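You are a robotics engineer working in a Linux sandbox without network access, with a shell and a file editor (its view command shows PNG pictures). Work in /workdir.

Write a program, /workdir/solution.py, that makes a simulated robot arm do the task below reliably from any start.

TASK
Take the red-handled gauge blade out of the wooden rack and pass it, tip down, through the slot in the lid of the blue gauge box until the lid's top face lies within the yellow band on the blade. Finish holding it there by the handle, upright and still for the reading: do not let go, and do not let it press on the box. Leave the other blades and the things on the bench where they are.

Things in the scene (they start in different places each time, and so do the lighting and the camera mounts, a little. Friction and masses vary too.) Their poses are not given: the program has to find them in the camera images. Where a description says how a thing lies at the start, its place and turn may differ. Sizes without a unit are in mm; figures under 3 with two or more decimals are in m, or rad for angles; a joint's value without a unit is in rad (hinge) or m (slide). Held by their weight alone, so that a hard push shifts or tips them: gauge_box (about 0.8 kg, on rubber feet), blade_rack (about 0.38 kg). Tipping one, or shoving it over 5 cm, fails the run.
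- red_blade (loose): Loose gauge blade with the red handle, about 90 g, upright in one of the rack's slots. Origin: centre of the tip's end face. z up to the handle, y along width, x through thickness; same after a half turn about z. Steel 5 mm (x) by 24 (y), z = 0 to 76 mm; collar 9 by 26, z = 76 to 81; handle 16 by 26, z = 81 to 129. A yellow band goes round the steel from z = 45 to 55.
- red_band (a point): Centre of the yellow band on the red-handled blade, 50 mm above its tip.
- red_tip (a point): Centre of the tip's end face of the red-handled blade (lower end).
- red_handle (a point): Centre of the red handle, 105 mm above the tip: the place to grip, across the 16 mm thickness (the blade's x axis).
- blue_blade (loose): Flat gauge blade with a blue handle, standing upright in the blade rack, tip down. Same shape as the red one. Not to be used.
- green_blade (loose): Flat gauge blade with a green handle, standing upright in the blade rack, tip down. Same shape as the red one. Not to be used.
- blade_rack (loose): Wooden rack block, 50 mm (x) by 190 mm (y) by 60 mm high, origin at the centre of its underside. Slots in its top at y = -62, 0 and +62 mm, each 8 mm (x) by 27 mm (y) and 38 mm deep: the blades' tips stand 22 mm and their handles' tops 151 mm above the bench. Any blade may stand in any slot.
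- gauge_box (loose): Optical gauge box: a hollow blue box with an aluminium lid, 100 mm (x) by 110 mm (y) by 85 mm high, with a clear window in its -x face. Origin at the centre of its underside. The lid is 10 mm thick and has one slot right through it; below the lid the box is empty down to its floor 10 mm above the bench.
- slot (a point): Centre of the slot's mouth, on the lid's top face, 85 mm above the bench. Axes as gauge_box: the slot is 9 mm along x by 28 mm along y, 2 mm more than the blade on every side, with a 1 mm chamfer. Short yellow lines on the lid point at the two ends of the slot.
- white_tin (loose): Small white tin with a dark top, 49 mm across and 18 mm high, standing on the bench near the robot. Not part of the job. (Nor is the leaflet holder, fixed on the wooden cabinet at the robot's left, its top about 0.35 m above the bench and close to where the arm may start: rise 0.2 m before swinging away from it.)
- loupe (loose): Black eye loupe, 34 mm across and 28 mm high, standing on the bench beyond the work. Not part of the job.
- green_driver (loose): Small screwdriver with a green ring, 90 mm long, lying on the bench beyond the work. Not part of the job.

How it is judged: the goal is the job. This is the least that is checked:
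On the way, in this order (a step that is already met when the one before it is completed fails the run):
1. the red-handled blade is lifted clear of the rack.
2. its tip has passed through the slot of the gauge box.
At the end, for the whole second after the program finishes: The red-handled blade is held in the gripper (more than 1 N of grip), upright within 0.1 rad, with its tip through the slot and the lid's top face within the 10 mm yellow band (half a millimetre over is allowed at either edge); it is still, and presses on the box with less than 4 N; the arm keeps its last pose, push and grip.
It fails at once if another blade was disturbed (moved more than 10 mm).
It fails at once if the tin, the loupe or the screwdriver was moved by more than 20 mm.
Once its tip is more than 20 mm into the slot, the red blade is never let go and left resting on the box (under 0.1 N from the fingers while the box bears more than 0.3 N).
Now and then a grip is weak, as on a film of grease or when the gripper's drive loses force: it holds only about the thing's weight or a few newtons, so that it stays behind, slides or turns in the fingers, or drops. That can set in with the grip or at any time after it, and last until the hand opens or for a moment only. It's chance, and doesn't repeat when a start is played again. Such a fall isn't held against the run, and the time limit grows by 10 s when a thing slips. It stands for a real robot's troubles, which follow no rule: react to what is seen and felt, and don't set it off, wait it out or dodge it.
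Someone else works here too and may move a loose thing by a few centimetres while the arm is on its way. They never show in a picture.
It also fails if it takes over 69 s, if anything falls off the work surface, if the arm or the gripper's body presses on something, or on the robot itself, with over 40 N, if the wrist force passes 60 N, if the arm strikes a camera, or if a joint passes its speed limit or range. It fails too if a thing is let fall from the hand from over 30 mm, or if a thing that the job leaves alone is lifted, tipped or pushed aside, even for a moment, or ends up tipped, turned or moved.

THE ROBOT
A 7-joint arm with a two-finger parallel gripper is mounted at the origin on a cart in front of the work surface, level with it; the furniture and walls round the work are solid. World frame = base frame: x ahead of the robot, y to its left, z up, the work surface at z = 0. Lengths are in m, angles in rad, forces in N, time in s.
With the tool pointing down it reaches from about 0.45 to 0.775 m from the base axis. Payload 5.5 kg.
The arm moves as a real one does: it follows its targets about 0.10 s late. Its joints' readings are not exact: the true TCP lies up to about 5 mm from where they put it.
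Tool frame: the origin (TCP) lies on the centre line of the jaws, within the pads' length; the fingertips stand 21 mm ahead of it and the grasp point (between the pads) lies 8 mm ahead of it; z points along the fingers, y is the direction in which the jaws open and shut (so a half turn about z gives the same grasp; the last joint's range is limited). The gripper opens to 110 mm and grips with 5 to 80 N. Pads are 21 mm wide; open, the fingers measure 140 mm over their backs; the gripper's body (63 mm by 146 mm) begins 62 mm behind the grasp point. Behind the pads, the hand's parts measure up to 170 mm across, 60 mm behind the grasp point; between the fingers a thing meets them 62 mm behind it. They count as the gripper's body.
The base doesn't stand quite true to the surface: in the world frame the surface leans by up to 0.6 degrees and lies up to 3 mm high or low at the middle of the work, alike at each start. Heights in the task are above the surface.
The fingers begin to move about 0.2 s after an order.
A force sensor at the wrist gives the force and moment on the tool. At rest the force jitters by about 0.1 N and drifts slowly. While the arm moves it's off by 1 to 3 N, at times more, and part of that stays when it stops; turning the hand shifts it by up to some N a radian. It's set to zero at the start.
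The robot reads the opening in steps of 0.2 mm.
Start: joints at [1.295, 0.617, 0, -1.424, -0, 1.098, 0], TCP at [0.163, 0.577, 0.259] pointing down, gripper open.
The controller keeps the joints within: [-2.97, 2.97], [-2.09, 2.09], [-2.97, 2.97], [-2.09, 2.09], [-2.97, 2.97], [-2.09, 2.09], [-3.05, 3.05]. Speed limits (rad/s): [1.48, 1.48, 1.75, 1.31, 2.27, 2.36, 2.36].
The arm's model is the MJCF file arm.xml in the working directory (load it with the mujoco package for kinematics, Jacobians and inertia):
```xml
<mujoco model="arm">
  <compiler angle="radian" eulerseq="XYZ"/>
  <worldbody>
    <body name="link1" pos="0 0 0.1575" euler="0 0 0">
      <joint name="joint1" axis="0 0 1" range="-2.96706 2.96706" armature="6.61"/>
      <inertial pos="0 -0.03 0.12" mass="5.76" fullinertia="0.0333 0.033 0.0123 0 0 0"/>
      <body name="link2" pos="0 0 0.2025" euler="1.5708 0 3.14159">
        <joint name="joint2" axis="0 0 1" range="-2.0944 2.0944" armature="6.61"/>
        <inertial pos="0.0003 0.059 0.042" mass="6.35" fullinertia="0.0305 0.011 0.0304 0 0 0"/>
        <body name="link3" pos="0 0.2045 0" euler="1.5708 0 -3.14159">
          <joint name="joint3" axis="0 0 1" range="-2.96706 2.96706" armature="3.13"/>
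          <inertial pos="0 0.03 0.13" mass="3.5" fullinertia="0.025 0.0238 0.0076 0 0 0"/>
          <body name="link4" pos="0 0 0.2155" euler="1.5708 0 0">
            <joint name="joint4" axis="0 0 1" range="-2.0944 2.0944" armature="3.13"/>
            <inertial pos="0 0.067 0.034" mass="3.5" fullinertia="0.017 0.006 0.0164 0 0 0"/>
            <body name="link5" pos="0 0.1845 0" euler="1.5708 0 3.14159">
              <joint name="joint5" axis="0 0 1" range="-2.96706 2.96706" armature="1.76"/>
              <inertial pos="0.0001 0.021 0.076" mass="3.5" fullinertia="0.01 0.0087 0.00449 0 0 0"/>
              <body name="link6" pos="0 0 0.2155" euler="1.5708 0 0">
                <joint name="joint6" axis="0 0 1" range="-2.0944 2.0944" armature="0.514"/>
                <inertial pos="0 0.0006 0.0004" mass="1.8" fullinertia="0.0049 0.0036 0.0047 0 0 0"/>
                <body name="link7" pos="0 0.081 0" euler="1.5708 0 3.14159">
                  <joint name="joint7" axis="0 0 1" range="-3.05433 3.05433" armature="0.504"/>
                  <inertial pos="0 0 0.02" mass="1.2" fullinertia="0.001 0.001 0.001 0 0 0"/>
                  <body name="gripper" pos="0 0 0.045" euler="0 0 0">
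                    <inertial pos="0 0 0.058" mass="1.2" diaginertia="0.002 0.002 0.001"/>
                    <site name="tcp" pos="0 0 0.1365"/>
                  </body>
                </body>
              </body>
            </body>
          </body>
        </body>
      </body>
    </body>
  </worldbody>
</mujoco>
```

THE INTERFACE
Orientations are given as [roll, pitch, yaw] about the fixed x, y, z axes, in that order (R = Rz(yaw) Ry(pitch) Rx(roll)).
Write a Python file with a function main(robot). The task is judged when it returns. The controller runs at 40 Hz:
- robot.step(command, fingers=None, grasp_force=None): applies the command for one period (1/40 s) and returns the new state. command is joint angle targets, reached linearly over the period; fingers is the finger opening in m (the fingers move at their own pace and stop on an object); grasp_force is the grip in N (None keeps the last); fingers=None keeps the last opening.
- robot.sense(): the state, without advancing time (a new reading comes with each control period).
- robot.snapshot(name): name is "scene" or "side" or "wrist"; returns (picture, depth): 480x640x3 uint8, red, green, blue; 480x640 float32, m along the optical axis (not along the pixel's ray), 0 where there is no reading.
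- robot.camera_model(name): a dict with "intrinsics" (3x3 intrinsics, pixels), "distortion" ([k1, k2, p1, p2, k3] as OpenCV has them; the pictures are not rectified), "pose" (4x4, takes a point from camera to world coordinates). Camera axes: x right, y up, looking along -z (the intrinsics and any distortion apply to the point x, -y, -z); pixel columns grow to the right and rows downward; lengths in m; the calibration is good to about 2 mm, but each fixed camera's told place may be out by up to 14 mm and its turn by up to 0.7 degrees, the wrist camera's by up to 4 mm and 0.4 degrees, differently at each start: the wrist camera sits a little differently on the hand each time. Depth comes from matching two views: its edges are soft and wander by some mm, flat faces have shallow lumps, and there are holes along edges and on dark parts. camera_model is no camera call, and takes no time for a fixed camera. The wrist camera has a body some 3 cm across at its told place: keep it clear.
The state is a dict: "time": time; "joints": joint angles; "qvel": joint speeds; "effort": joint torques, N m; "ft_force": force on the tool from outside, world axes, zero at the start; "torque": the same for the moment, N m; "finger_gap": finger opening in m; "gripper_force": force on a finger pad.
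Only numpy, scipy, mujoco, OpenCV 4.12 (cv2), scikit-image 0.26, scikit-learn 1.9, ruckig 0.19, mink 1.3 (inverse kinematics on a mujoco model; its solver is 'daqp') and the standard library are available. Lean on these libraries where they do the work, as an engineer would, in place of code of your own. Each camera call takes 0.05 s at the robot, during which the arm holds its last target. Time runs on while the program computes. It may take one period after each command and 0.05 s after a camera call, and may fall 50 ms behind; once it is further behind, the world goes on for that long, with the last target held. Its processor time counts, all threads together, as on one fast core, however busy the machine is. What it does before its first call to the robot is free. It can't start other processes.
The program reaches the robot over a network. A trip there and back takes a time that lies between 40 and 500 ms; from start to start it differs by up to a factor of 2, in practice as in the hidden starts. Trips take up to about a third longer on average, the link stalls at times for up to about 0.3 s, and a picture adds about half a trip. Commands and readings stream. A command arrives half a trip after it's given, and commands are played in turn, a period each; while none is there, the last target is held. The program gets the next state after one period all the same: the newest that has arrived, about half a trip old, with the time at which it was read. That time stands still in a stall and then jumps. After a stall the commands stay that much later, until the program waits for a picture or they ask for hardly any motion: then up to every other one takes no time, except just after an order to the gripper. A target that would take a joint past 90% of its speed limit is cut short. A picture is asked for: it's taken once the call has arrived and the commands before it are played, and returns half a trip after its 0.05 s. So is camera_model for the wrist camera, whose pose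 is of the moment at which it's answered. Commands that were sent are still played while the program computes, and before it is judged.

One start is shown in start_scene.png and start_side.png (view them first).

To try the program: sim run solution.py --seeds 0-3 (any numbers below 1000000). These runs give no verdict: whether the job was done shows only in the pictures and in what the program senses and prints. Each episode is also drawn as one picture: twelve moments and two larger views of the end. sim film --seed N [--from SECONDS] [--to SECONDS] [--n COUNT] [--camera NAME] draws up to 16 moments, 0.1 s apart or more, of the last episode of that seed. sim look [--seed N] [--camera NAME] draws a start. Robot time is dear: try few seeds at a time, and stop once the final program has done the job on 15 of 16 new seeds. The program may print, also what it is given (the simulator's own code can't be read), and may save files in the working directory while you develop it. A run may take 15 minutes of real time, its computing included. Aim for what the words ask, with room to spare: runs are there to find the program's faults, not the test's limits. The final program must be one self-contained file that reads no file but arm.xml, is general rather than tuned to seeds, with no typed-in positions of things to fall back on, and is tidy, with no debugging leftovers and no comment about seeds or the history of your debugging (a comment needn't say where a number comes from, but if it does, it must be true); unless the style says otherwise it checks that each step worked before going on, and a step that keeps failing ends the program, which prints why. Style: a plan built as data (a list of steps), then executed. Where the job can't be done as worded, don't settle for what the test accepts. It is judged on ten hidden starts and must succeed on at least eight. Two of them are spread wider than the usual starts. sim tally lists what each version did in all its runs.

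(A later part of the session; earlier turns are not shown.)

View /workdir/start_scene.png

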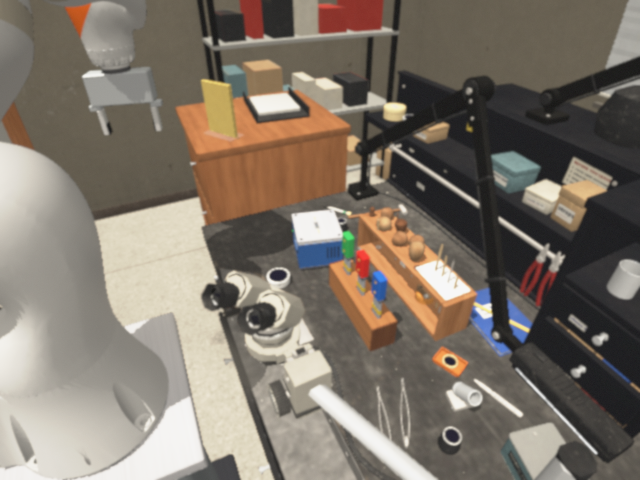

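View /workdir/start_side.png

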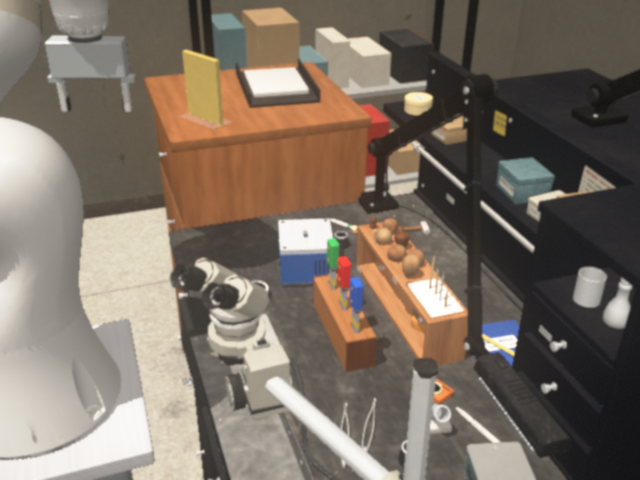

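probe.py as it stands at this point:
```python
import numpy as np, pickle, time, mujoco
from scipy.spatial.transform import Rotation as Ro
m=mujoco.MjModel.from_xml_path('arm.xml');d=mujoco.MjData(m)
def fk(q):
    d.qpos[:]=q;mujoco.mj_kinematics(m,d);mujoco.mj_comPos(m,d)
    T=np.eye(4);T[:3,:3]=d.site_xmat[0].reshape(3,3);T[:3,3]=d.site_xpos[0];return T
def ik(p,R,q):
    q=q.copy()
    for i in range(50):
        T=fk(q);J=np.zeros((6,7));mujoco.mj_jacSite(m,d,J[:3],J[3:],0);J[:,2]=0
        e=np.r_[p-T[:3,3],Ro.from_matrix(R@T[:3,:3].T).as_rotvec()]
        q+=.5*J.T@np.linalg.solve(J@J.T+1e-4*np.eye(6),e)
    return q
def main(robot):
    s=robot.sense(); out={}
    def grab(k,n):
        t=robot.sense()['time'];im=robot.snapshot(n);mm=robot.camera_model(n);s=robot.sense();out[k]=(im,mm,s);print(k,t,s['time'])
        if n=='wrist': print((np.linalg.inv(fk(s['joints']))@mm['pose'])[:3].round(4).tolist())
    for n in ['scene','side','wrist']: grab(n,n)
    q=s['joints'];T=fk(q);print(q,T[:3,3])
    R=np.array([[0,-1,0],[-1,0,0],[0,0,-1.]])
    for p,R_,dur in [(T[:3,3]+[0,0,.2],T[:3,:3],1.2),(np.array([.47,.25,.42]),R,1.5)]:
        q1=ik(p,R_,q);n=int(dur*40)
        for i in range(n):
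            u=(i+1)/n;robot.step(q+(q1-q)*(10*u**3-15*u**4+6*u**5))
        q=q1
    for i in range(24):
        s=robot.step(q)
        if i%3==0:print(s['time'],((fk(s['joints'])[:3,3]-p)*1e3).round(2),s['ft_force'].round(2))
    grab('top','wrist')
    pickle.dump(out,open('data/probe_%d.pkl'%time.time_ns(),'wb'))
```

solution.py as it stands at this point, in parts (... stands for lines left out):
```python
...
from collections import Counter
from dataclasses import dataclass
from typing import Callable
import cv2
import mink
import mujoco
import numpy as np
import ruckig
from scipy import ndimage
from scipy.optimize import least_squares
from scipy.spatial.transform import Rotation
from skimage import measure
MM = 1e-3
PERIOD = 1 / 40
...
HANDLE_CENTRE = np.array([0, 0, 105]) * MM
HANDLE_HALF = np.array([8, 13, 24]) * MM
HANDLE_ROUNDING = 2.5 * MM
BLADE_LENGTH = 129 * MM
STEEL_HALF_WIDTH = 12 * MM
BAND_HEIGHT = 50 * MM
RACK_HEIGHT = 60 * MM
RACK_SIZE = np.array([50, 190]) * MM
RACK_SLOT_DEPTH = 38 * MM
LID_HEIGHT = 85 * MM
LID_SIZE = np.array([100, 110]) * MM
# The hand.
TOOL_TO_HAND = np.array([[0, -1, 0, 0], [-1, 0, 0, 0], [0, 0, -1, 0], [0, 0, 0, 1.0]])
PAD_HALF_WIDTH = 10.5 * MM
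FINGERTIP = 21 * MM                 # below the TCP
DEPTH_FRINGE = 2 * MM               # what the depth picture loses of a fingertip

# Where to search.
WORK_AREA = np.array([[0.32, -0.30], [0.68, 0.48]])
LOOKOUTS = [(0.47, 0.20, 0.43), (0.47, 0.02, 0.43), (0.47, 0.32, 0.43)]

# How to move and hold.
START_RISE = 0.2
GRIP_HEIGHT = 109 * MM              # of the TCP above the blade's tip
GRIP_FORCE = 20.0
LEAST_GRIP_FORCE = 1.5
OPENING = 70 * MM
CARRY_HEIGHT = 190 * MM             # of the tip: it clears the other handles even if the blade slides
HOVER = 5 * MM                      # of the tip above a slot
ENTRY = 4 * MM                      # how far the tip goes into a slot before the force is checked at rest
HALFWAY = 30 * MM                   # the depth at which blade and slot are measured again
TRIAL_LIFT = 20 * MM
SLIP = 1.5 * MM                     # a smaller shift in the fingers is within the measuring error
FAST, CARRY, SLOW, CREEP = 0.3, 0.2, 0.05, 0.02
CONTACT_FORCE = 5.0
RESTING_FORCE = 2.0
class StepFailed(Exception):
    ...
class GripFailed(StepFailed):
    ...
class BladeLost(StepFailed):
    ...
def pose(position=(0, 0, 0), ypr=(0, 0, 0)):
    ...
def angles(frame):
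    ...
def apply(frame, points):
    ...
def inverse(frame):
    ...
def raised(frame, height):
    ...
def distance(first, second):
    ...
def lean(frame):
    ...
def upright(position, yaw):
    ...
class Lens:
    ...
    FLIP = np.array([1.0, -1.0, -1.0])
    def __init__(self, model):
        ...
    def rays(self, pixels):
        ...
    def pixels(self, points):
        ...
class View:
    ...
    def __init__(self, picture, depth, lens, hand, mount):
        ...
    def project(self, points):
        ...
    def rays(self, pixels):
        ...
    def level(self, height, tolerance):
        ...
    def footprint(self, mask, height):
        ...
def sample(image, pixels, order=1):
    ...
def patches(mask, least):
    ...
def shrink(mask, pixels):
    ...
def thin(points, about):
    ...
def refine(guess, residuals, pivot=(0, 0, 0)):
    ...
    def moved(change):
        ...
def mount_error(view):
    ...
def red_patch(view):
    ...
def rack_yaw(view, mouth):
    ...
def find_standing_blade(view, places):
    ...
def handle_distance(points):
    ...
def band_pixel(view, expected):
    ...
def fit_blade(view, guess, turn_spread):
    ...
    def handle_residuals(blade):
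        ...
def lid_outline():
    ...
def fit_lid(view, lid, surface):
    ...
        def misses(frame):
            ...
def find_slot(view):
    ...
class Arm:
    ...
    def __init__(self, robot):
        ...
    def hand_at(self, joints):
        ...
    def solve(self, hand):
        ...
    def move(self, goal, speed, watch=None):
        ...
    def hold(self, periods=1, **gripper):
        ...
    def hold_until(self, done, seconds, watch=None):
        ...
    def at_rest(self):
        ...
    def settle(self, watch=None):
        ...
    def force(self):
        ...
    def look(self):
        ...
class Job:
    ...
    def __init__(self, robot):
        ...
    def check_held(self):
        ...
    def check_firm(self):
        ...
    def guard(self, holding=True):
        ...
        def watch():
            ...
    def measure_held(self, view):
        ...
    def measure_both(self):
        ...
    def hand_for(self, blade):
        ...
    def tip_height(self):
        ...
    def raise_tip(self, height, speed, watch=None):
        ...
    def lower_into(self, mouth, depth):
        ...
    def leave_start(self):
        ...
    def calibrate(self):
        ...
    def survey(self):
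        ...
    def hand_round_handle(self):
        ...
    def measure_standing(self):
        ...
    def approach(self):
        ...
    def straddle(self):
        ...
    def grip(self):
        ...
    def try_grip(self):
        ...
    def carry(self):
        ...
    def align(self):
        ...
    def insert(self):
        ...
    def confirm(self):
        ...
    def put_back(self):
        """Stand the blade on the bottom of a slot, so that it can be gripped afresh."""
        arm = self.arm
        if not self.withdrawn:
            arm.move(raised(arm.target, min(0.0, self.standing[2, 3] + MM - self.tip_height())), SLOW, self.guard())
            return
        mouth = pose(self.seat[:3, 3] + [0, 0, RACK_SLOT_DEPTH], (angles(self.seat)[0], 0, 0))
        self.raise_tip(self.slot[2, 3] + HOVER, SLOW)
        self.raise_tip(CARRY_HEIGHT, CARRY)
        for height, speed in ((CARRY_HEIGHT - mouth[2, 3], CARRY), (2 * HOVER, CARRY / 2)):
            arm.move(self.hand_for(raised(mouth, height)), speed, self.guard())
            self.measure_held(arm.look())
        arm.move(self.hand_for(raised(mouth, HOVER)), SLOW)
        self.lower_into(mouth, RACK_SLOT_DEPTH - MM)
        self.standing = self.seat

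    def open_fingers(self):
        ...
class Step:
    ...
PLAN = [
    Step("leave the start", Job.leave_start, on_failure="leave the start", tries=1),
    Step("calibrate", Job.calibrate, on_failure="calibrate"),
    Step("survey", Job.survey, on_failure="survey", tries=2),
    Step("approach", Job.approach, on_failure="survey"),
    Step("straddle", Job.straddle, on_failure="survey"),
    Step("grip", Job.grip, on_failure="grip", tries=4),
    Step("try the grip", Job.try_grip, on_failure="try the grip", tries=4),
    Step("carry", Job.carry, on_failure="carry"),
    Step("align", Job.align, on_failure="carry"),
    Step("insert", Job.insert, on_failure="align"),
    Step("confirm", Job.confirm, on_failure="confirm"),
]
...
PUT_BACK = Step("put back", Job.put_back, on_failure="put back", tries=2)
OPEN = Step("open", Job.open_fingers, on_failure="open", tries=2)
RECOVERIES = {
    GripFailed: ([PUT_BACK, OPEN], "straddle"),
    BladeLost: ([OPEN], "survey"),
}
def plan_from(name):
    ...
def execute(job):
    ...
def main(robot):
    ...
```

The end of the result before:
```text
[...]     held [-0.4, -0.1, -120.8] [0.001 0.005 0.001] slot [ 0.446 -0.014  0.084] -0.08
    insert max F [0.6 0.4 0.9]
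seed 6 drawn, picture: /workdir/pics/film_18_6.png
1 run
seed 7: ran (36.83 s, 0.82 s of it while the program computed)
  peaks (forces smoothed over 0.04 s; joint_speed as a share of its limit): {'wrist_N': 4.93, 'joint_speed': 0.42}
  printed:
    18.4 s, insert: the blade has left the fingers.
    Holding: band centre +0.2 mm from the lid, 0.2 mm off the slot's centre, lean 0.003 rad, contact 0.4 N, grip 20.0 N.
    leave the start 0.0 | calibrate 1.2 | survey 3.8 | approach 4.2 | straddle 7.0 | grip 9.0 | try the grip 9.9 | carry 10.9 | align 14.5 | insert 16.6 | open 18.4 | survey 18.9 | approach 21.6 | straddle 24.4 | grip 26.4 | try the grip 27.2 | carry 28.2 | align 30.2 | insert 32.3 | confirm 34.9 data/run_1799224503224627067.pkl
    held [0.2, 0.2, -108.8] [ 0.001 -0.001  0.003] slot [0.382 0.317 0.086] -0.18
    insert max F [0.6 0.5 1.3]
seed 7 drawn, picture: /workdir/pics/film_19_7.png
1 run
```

```bash
cd /workdir; python - <<'E'
s=open('solution.py').read()
def rep(a,b):
    global s
    assert s.count(a)==1,a
    s=s.replace(a,b)
rep('[[0.32, -0.30], [0.68, 0.48]]','[[0.25, -0.30], [0.68, 0.52]]')
rep('''        for height, speed in ((CARRY_HEIGHT - mouth[2, 3], CARRY), (2 * HOVER, CARRY / 2)):
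            arm.move(self.hand_for(raised(mouth, height)), speed, self.guard())
            self.measure_held(arm.look())
''','''        arm.move(self.hand_for(raised(mouth, CARRY_HEIGHT - mouth[2, 3])), CARRY, self.check_held)
        self.measure_held(arm.look())
        arm.move(self.hand_for(raised(mouth, 2 * HOVER)), CARRY / 2, self.guard())
        self.measure_held(arm.look())
''')
open('solution.py','w').write(s)
E
sim run dev.py --seeds 100-111 | grep -v drawn
```

```text
seed 100: ran (20.45 s, 0.65 s of it while the program computed)
  peaks (forces smoothed over 0.04 s; joint_speed as a share of its limit): {'wrist_N': 2.42, 'joint_speed': 0.42}
  printed:
    Holding: band centre -0.1 mm from the lid, 0.2 mm off the slot's centre, lean 0.004 rad, contact 0.3 N, grip 20.0 N.
    leave the start 0.1 | calibrate 1.3 | survey 3.8 | approach 4.2 | straddle 6.8 | grip 8.7 | try the grip 9.5 | carry 10.5 | align 14.0 | insert 16.1 | confirm 18.6 data/run_1799224535707849001.pkl
    held [0.3, 0.5, -109.1] [-0.002 -0.001  0.006] slot [ 0.463 -0.031  0.084] -0.31
    insert max F [0.9 0.6 1.1]
seed 101: ran (21.12 s, 0.64 s of it while the program computed)
  peaks (forces smoothed over 0.04 s; joint_speed as a share of its limit): {'wrist_N': 3.7, 'joint_speed': 0.42}
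  printed:
    Holding: band centre +0.5 mm from the lid, 0.6 mm off the slot's centre, lean 0.006 rad, contact 0.2 N, grip 20.0 N.
    leave the start 0.0 | calibrate 1.3 | survey 3.9 | approach 4.4 | straddle 7.3 | grip 9.5 | try the grip 10.3 | carry 11.4 | align 14.6 | insert 16.6 | confirm 19.2 data/run_1799224534881944980.pkl
    held [-0.1, -1.2, -108.9] [ 0.003  0.003 -0.01 ] slot [0.515 0.261 0.086] 0.08
    insert max F [0.8 0.6 1.2]
seed 102: ran (23.55 s, 0.74 s of it while the program computed)
  peaks (forces smoothed over 0.04 s; joint_speed as a share of its limit): {'wrist_N': 2.43, 'joint_speed': 0.42}; upsets: ['gauge_box was moved 26 mm at 16.8 s']
  printed:
    Holding: band centre -0.1 mm from the lid, 0.7 mm off the slot's centre, lean 0.004 rad, contact 0.2 N, grip 20.0 N.
    leave the start 0.1 | calibrate 1.3 | survey 3.8 | approach 5.7 | straddle 8.8 | grip 10.7 | try the grip 11.5 | carry 12.6 | align 16.1 | insert 19.2 | confirm 21.7 data/run_1799224536575497334.pkl
    held [-0.0, 0.4, -108.9] [0.001 0.002 0.004] slot [0.435 0.01  0.084] -0.13
    insert max F [0.7 0.4 0.9]
seed 103: stopped at 48.32 s: the program stopped with an error, or used up its computing time (48.32 s, 2.02 s of it while the program computed)
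  peaks (forces smoothed over 0.04 s; joint_speed as a share of its limit): {'wrist_N': 38.49, 'joint_speed': 0.47}; upsets: ['gauge_box was moved 18 mm at 7.8 s']
  printed:
    Traceback (most recent call last):
      File "/workdir/dev.py", line 31, in main
        pickle.dump(dict(cam=R.cam,mount=job.arm.mount,shots=R.shots,log=R.log),open(fn,'wb'))
        ~~~~~~~~~~~^^^^^^^^^^^^^^^^^^^^^^^^^^^^^^^^^^^^^^^^^^^^^^^^^^^^^^^^^^^^^^^^^^^^^^^^^^^
    OSError: [Errno 27] File too large
    16.4 s, insert: unexpected contact (22 N).
    19.7 s, align: the lid cannot be made out.
    25.9 s, align: the tip does not keep its place over the slot.
    47.5 s, confirm: the lid cannot be made out.
    47.9 s, confirm: the lid cannot be made out.
    48.3 s, confirm: the lid cannot be made out.
    Giving up: 'confirm' keeps failing.
    leave the start 0.1 | calibrate 1.3 | survey 3.8 | approach 4.2 | straddle 6.8 | grip 8.7 | try the grip 9.5 | carry 10.5 | align 13.8 | insert 15.9 | align 16.4 | carry 19.8 | align 21.7 | put back 26.0 | open 32.9 | straddle 33.4 | grip 34.2 | try the grip 35.0 | carry 36.0 | align 39.3 | insert 41.4 | confirm 44.0 | confirm 47.5 | confirm 48.0 data/run_1799224564667333614.pkl
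    held [-0.1, -22.4, -106.7] [ 0.     0.001 -0.192] slot [ 0.47  -0.021  0.083] 0.23
    insert max F [ 1.2  2.4 21.9]
seed 104: ran (21.31 s, 0.68 s of it while the program computed)
  peaks (forces smoothed over 0.04 s; joint_speed as a share of its limit): {'wrist_N': 2.79, 'joint_speed': 0.42}
  printed:
    Holding: band centre +0.0 mm from the lid, 0.8 mm off the slot's centre, lean 0.010 rad, contact 0.2 N, grip 20.0 N.
    leave the start 0.0 | calibrate 1.2 | survey 3.8 | approach 4.2 | straddle 7.0 | grip 8.9 | try the grip 9.8 | carry 10.9 | align 14.7 | insert 16.8 | confirm 19.4 data/run_1799224553809884205.pkl
    held [0.1, -0.7, -109.0] [ 0.001  0.001 -0.006] slot [ 0.5   -0.032  0.083] -0.25
    insert max F [0.6 0.6 0.8]
seed 105: ran (23.04 s, 0.72 s of it while the program computed)
  peaks (forces smoothed over 0.04 s; joint_speed as a share of its limit): {'wrist_N': 5.36, 'joint_speed': 0.42}; upsets: ['gauge_box was moved 29 mm at 16.3 s']
  printed:
    Holding: band centre +0.0 mm from the lid, 0.2 mm off the slot's centre, lean 0.000 rad, contact 0.1 N, grip 20.0 N.
    leave the start 0.1 | calibrate 1.2 | survey 3.8 | approach 4.3 | straddle 7.1 | grip 9.1 | try the grip 10.0 | carry 11.1 | align 15.2 | insert 18.5 | confirm 21.1 data/run_1799224556039606327.pkl
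    held [-0.3, 0.5, -108.9] [0.003 0.005 0.005] slot [ 0.477 -0.038  0.083] 0.02
    insert max F [0.6 0.6 0.9]
seed 106: ran (23.28 s, 0.55 s of it while the program computed)
  peaks (forces smoothed over 0.04 s; joint_speed as a share of its limit): {'wrist_N': 5.59, 'joint_speed': 0.45}
  printed:
    10.9 s, try the grip: the blade slides in the fingers.
    14.6 s, try the grip: the blade slides in the fingers.
    18.2 s, try the grip: the blade slides in the fingers.
    21.8 s, try the grip: the blade slides in the fingers.
    Giving up: 'try the grip' keeps failing.
    leave the start 0.0 | calibrate 1.1 | survey 3.9 | approach 4.4 | straddle 7.3 | grip 9.1 | try the grip 9.9 | put back 11.0 | open 11.6 | straddle 12.0 | grip 12.8 | try the grip 13.6 | put back 14.6 | open 15.2 | straddle 15.7 | grip 16.4 | try the grip 17.2 | put back 18.2 | open 18.8 | straddle 19.3 | grip 20.1 | try the grip 20.9 data/run_1799224559765676560.pkl
    held [-0.4, 1.0, -108.8] [0.    0.006 0.009] slot [0.525 0.3   0.086] -0.02
seed 107: ran (20.55 s, 0.62 s of it while the program computed)
  peaks (forces smoothed over 0.04 s; joint_speed as a share of its limit): {'wrist_N': 4.89, 'joint_speed': 0.42}
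  printed:
    Holding: band centre -0.0 mm from the lid, 0.3 mm off the slot's centre, lean 0.001 rad, contact 0.4 N, grip 20.0 N.
    leave the start 0.0 | calibrate 1.2 | survey 3.8 | approach 4.2 | straddle 6.8 | grip 8.8 | try the grip 9.6 | carry 10.6 | align 14.0 | insert 16.1 | confirm 18.7 data/run_1799224571835286475.pkl
    held [-0.7, 1.1, -108.9] [0.003 0.007 0.01 ] slot [ 0.49  -0.029  0.084] 0.18
    insert max F [0.5 0.6 1.4]
seed 108: ran (22.48 s, 0.57 s of it while the program computed)
  peaks (forces smoothed over 0.04 s; joint_speed as a share of its limit): {'wrist_N': 2.64, 'joint_speed': 0.45}; upsets: ['gauge_box was moved 27 mm at 15.3 s']
  printed:
    Holding: band centre +0.2 mm from the lid, 0.1 mm off the slot's centre, lean 0.002 rad, contact 0.2 N, grip 20.0 N.
    leave the start 0.0 | calibrate 1.2 | survey 3.8 | approach 4.3 | straddle 7.2 | grip 9.2 | try the grip 10.1 | carry 11.2 | align 14.8 | insert 17.9 | confirm 20.6 data/run_1799224574958664169.pkl
    held [-0.0, -1.5, -108.9] [ 0.001  0.002 -0.014] slot [0.404 0.276 0.086] -0.26
    insert max F [0.6 0.5 1. ]
seed 109: ran (20.47 s, 0.6 s of it while the program computed)
  peaks (forces smoothed over 0.04 s; joint_speed as a share of its limit): {'wrist_N': 2.66, 'joint_speed': 0.42}
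  printed:
    Holding: band centre +0.0 mm from the lid, 0.0 mm off the slot's centre, lean 0.003 rad, contact 0.3 N, grip 20.0 N.
    leave the start 0.0 | calibrate 1.2 | survey 3.8 | approach 4.3 | straddle 7.0 | grip 8.8 | try the grip 9.8 | carry 10.8 | align 13.8 | insert 15.9 | confirm 18.5 data/run_1799224577009432045.pkl
    held [0.2, 0.8, -109.0] [-0.001 -0.002  0.008] slot [0.549 0.287 0.086] -0.11
    insert max F [0.7 0.7 1.3]
seed 110: ran (20.1 s, 0.53 s of it while the program computed)
  peaks (forces smoothed over 0.04 s; joint_speed as a share of its limit): {'wrist_N': 2.61, 'joint_speed': 0.42}
  printed:
    Holding: band centre -0.0 mm from the lid, 0.8 mm off the slot's centre, lean 0.010 rad, contact 0.4 N, grip 20.0 N.
    leave the start 0.0 | calibrate 1.2 | survey 3.8 | approach 4.2 | straddle 6.8 | grip 8.7 | try the grip 9.5 | carry 10.6 | align 13.7 | insert 15.7 | confirm 18.2 data/run_1799224580684158931.pkl
    held [0.1, -0.6, -109.1] [-0.     0.    -0.004] slot [0.466 0.313 0.086] 0.01
    insert max F [0.5 0.5 1.3]
seed 111: ran (22.87 s, 0.57 s of it while the program computed)
  peaks (forces smoothed over 0.04 s; joint_speed as a share of its limit): {'wrist_N': 2.7, 'joint_speed': 0.42}
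  printed:
    Holding: band centre +0.1 mm from the lid, 1.0 mm off the slot's centre, lean 0.014 rad, contact 0.1 N, grip 20.0 N.
    leave the start 0.0 | calibrate 1.2 | survey 3.8 | approach 5.7 | straddle 8.8 | grip 10.7 | try the grip 11.5 | carry 12.6 | align 16.4 | insert 18.5 | confirm 21.0 data/run_1799224589127657372.pkl
    held [-0.3, -0.4, -109.0] [ 0.003  0.004 -0.003] slot [ 0.465 -0.045  0.083] 0.22
    insert max F [0.6 0.6 1.2]
12 run
```

```bash
cd /workdir; ls -la data/run_1799224564667333614.pkl; sed -i "s/pickle.dump(dict(cam=R.cam,mount=job.arm.mount,shots=R.shots,log=R.log),open(fn,'wb'))/pickle.dump(dict(cam=R.cam,mount=job.arm.mount,shots=R.shots[:18],log=R.log),open(fn,'wb'))/" dev.py
cat > b.py <<'E'
import pickle,glob,cv2,sys,numpy as np
import solution
from solution import *
from probe import fk
np.set_printoptions(linewidth=200,precision=2,suppress=True)
def f(T): return 'None' if T is None else '%s %s'%(T[:3,3]*1e3,angles(T)*1e3)
bp=solution.band_pixel
def spy(v,e):
    r=bp(v,e);print('   band',r,v.project(e));return r
solution.band_pixel=spy
o=pickle.load(open(sys.argv[1],'rb'));L=Lens(o['cam']);crops=[]
for n,rgb,d,s in o['shots'][3:9]:
    H=fk(s['joints'])@TOOL_TO_HAND;v=View(rgb,d,L,H,o['mount']);b=fit_blade(v,H@pose([0,0,-.109]),(.3,.005,.005));print(n,f(inverse(H)@b))
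    k=5;im=cv2.resize(rgb[225:410,285:350,::-1],None,fx=k,fy=k,interpolation=cv2.INTER_NEAREST)
    for u in v.project(apply(b,np.array([[sx*2.5,12,z] for sx in(-1,1) for z in(0,45,55,76)])*1e-3)):cv2.circle(im,tuple(((u-[285,225]+.5)*k).astype(int)),2,(255,0,255),-1)
    crops.append(im)
cv2.imwrite('m.png',np.hstack(crops))
E
python b.py data/run_1799224559765676560.pkl; sim film --seed 103 --from 13.5 --to 17 --n 8 --camera wrist
```

View /workdir/m.png

```text
-rw-r--r-- 1 agent agent 67108864 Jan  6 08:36 data/run_1799224564667333614.pkl
   band None [[316.52 261.57]]
straddle [   1.22   -0.85 -108.94] [ 0.54  2.9  -8.7 ]
   band None [[314.4  261.39]]
grip [   0.2    -0.61 -108.99] [ 0.01  1.26 -5.78]
   band [313.5 260. ] [[314.38 261.54]]
try the grip [  -0.36    0.78 -108.88] [0.25 5.86 6.26]
   band None [[316.13 261.48]]
straddle [   0.9    -0.69 -109.01] [ 0.56  5.36 -6.16]
   band None [[314.38 261.7 ]]
grip [   0.18   -0.94 -109.07] [ 0.01  1.53 -7.99]
   band [313.5 260. ] [[314.38 261.25]]
try the grip [  -0.37    0.85 -108.95] [0.34 6.08 7.49]
picture: /workdir/pics/part_0_103.png
```

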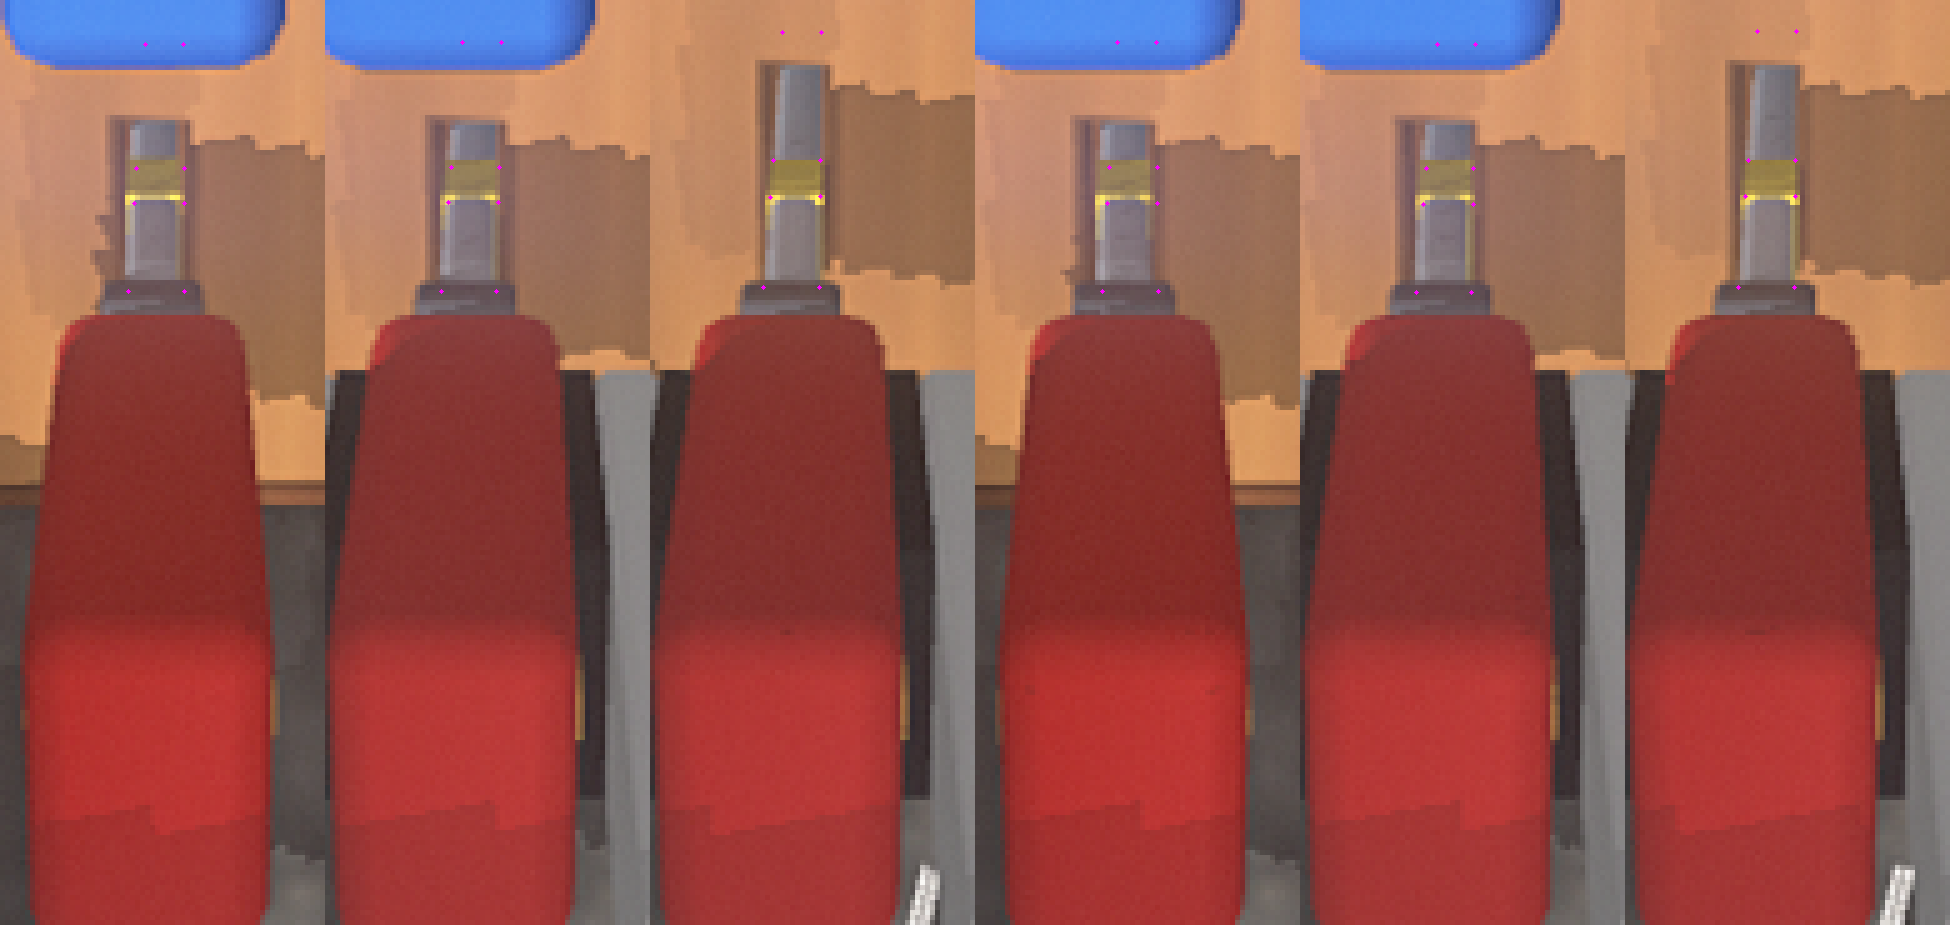

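View /workdir/pics/part_0_103.png

```bash
cd /workdir; rm data/run_1799224564667333614.pkl; sim run dev.py --seeds 103
```

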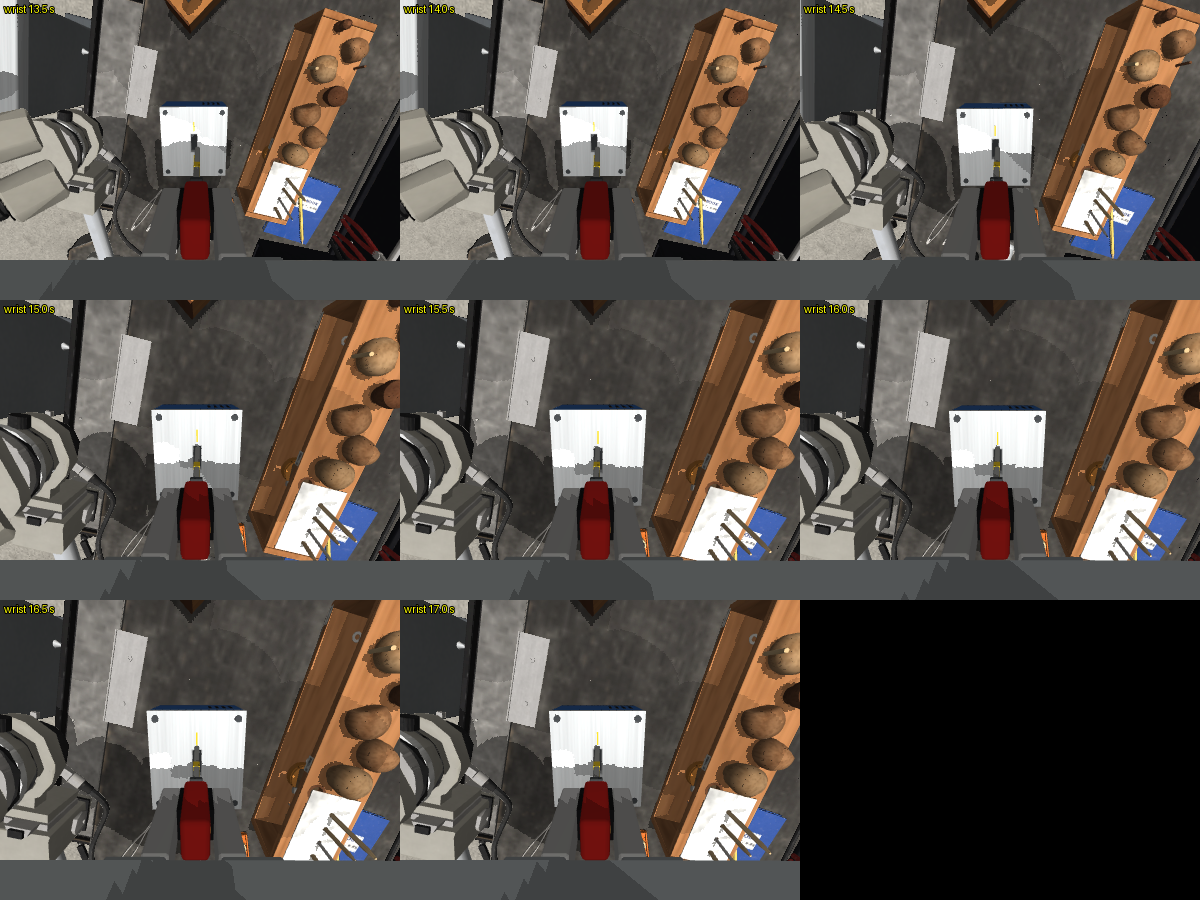

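```text
seed 103: ran (61.26 s, 2.14 s of it while the program computed)
  peaks (forces smoothed over 0.04 s; joint_speed as a share of its limit): {'wrist_N': 42.4, 'joint_speed': 0.48}; upsets: ['gauge_box was moved 18 mm at 7.7 s']
  printed:
    16.2 s, insert: unexpected contact (17 N).
    19.9 s, align: the tip does not keep its place over the slot.
    37.8 s, insert: unexpected contact (12 N).
    41.0 s, align: the tip does not keep its place over the slot.
    59.9 s, insert: unexpected contact (17 N).
    Giving up: 'insert' keeps failing.
    leave the start 0.0 | calibrate 1.2 | survey 3.8 | approach 4.2 | straddle 6.7 | grip 8.6 | try the grip 9.3 | carry 10.4 | align 13.6 | insert 15.7 | align 16.2 | put back 19.9 | open 26.8 | straddle 27.3 | grip 28.1 | try the grip 28.9 | carry 29.9 | align 33.2 | insert 37.3 | align 37.8 | put back 41.1 | open 48.1 | straddle 48.5 | grip 49.3 | try the grip 50.2 | carry 51.2 | align 54.5 | insert 59.4 data/run_1799224672893610163.pkl
    held [-0.1, -8.8, -108.6] [ 0.     0.001 -0.076] slot [ 0.474 -0.034  0.084] 0.25
    insert max F [ 0.8  1.8 17.5]
seed 103 drawn, picture: /workdir/pics/film_32_103.png
1 run
```

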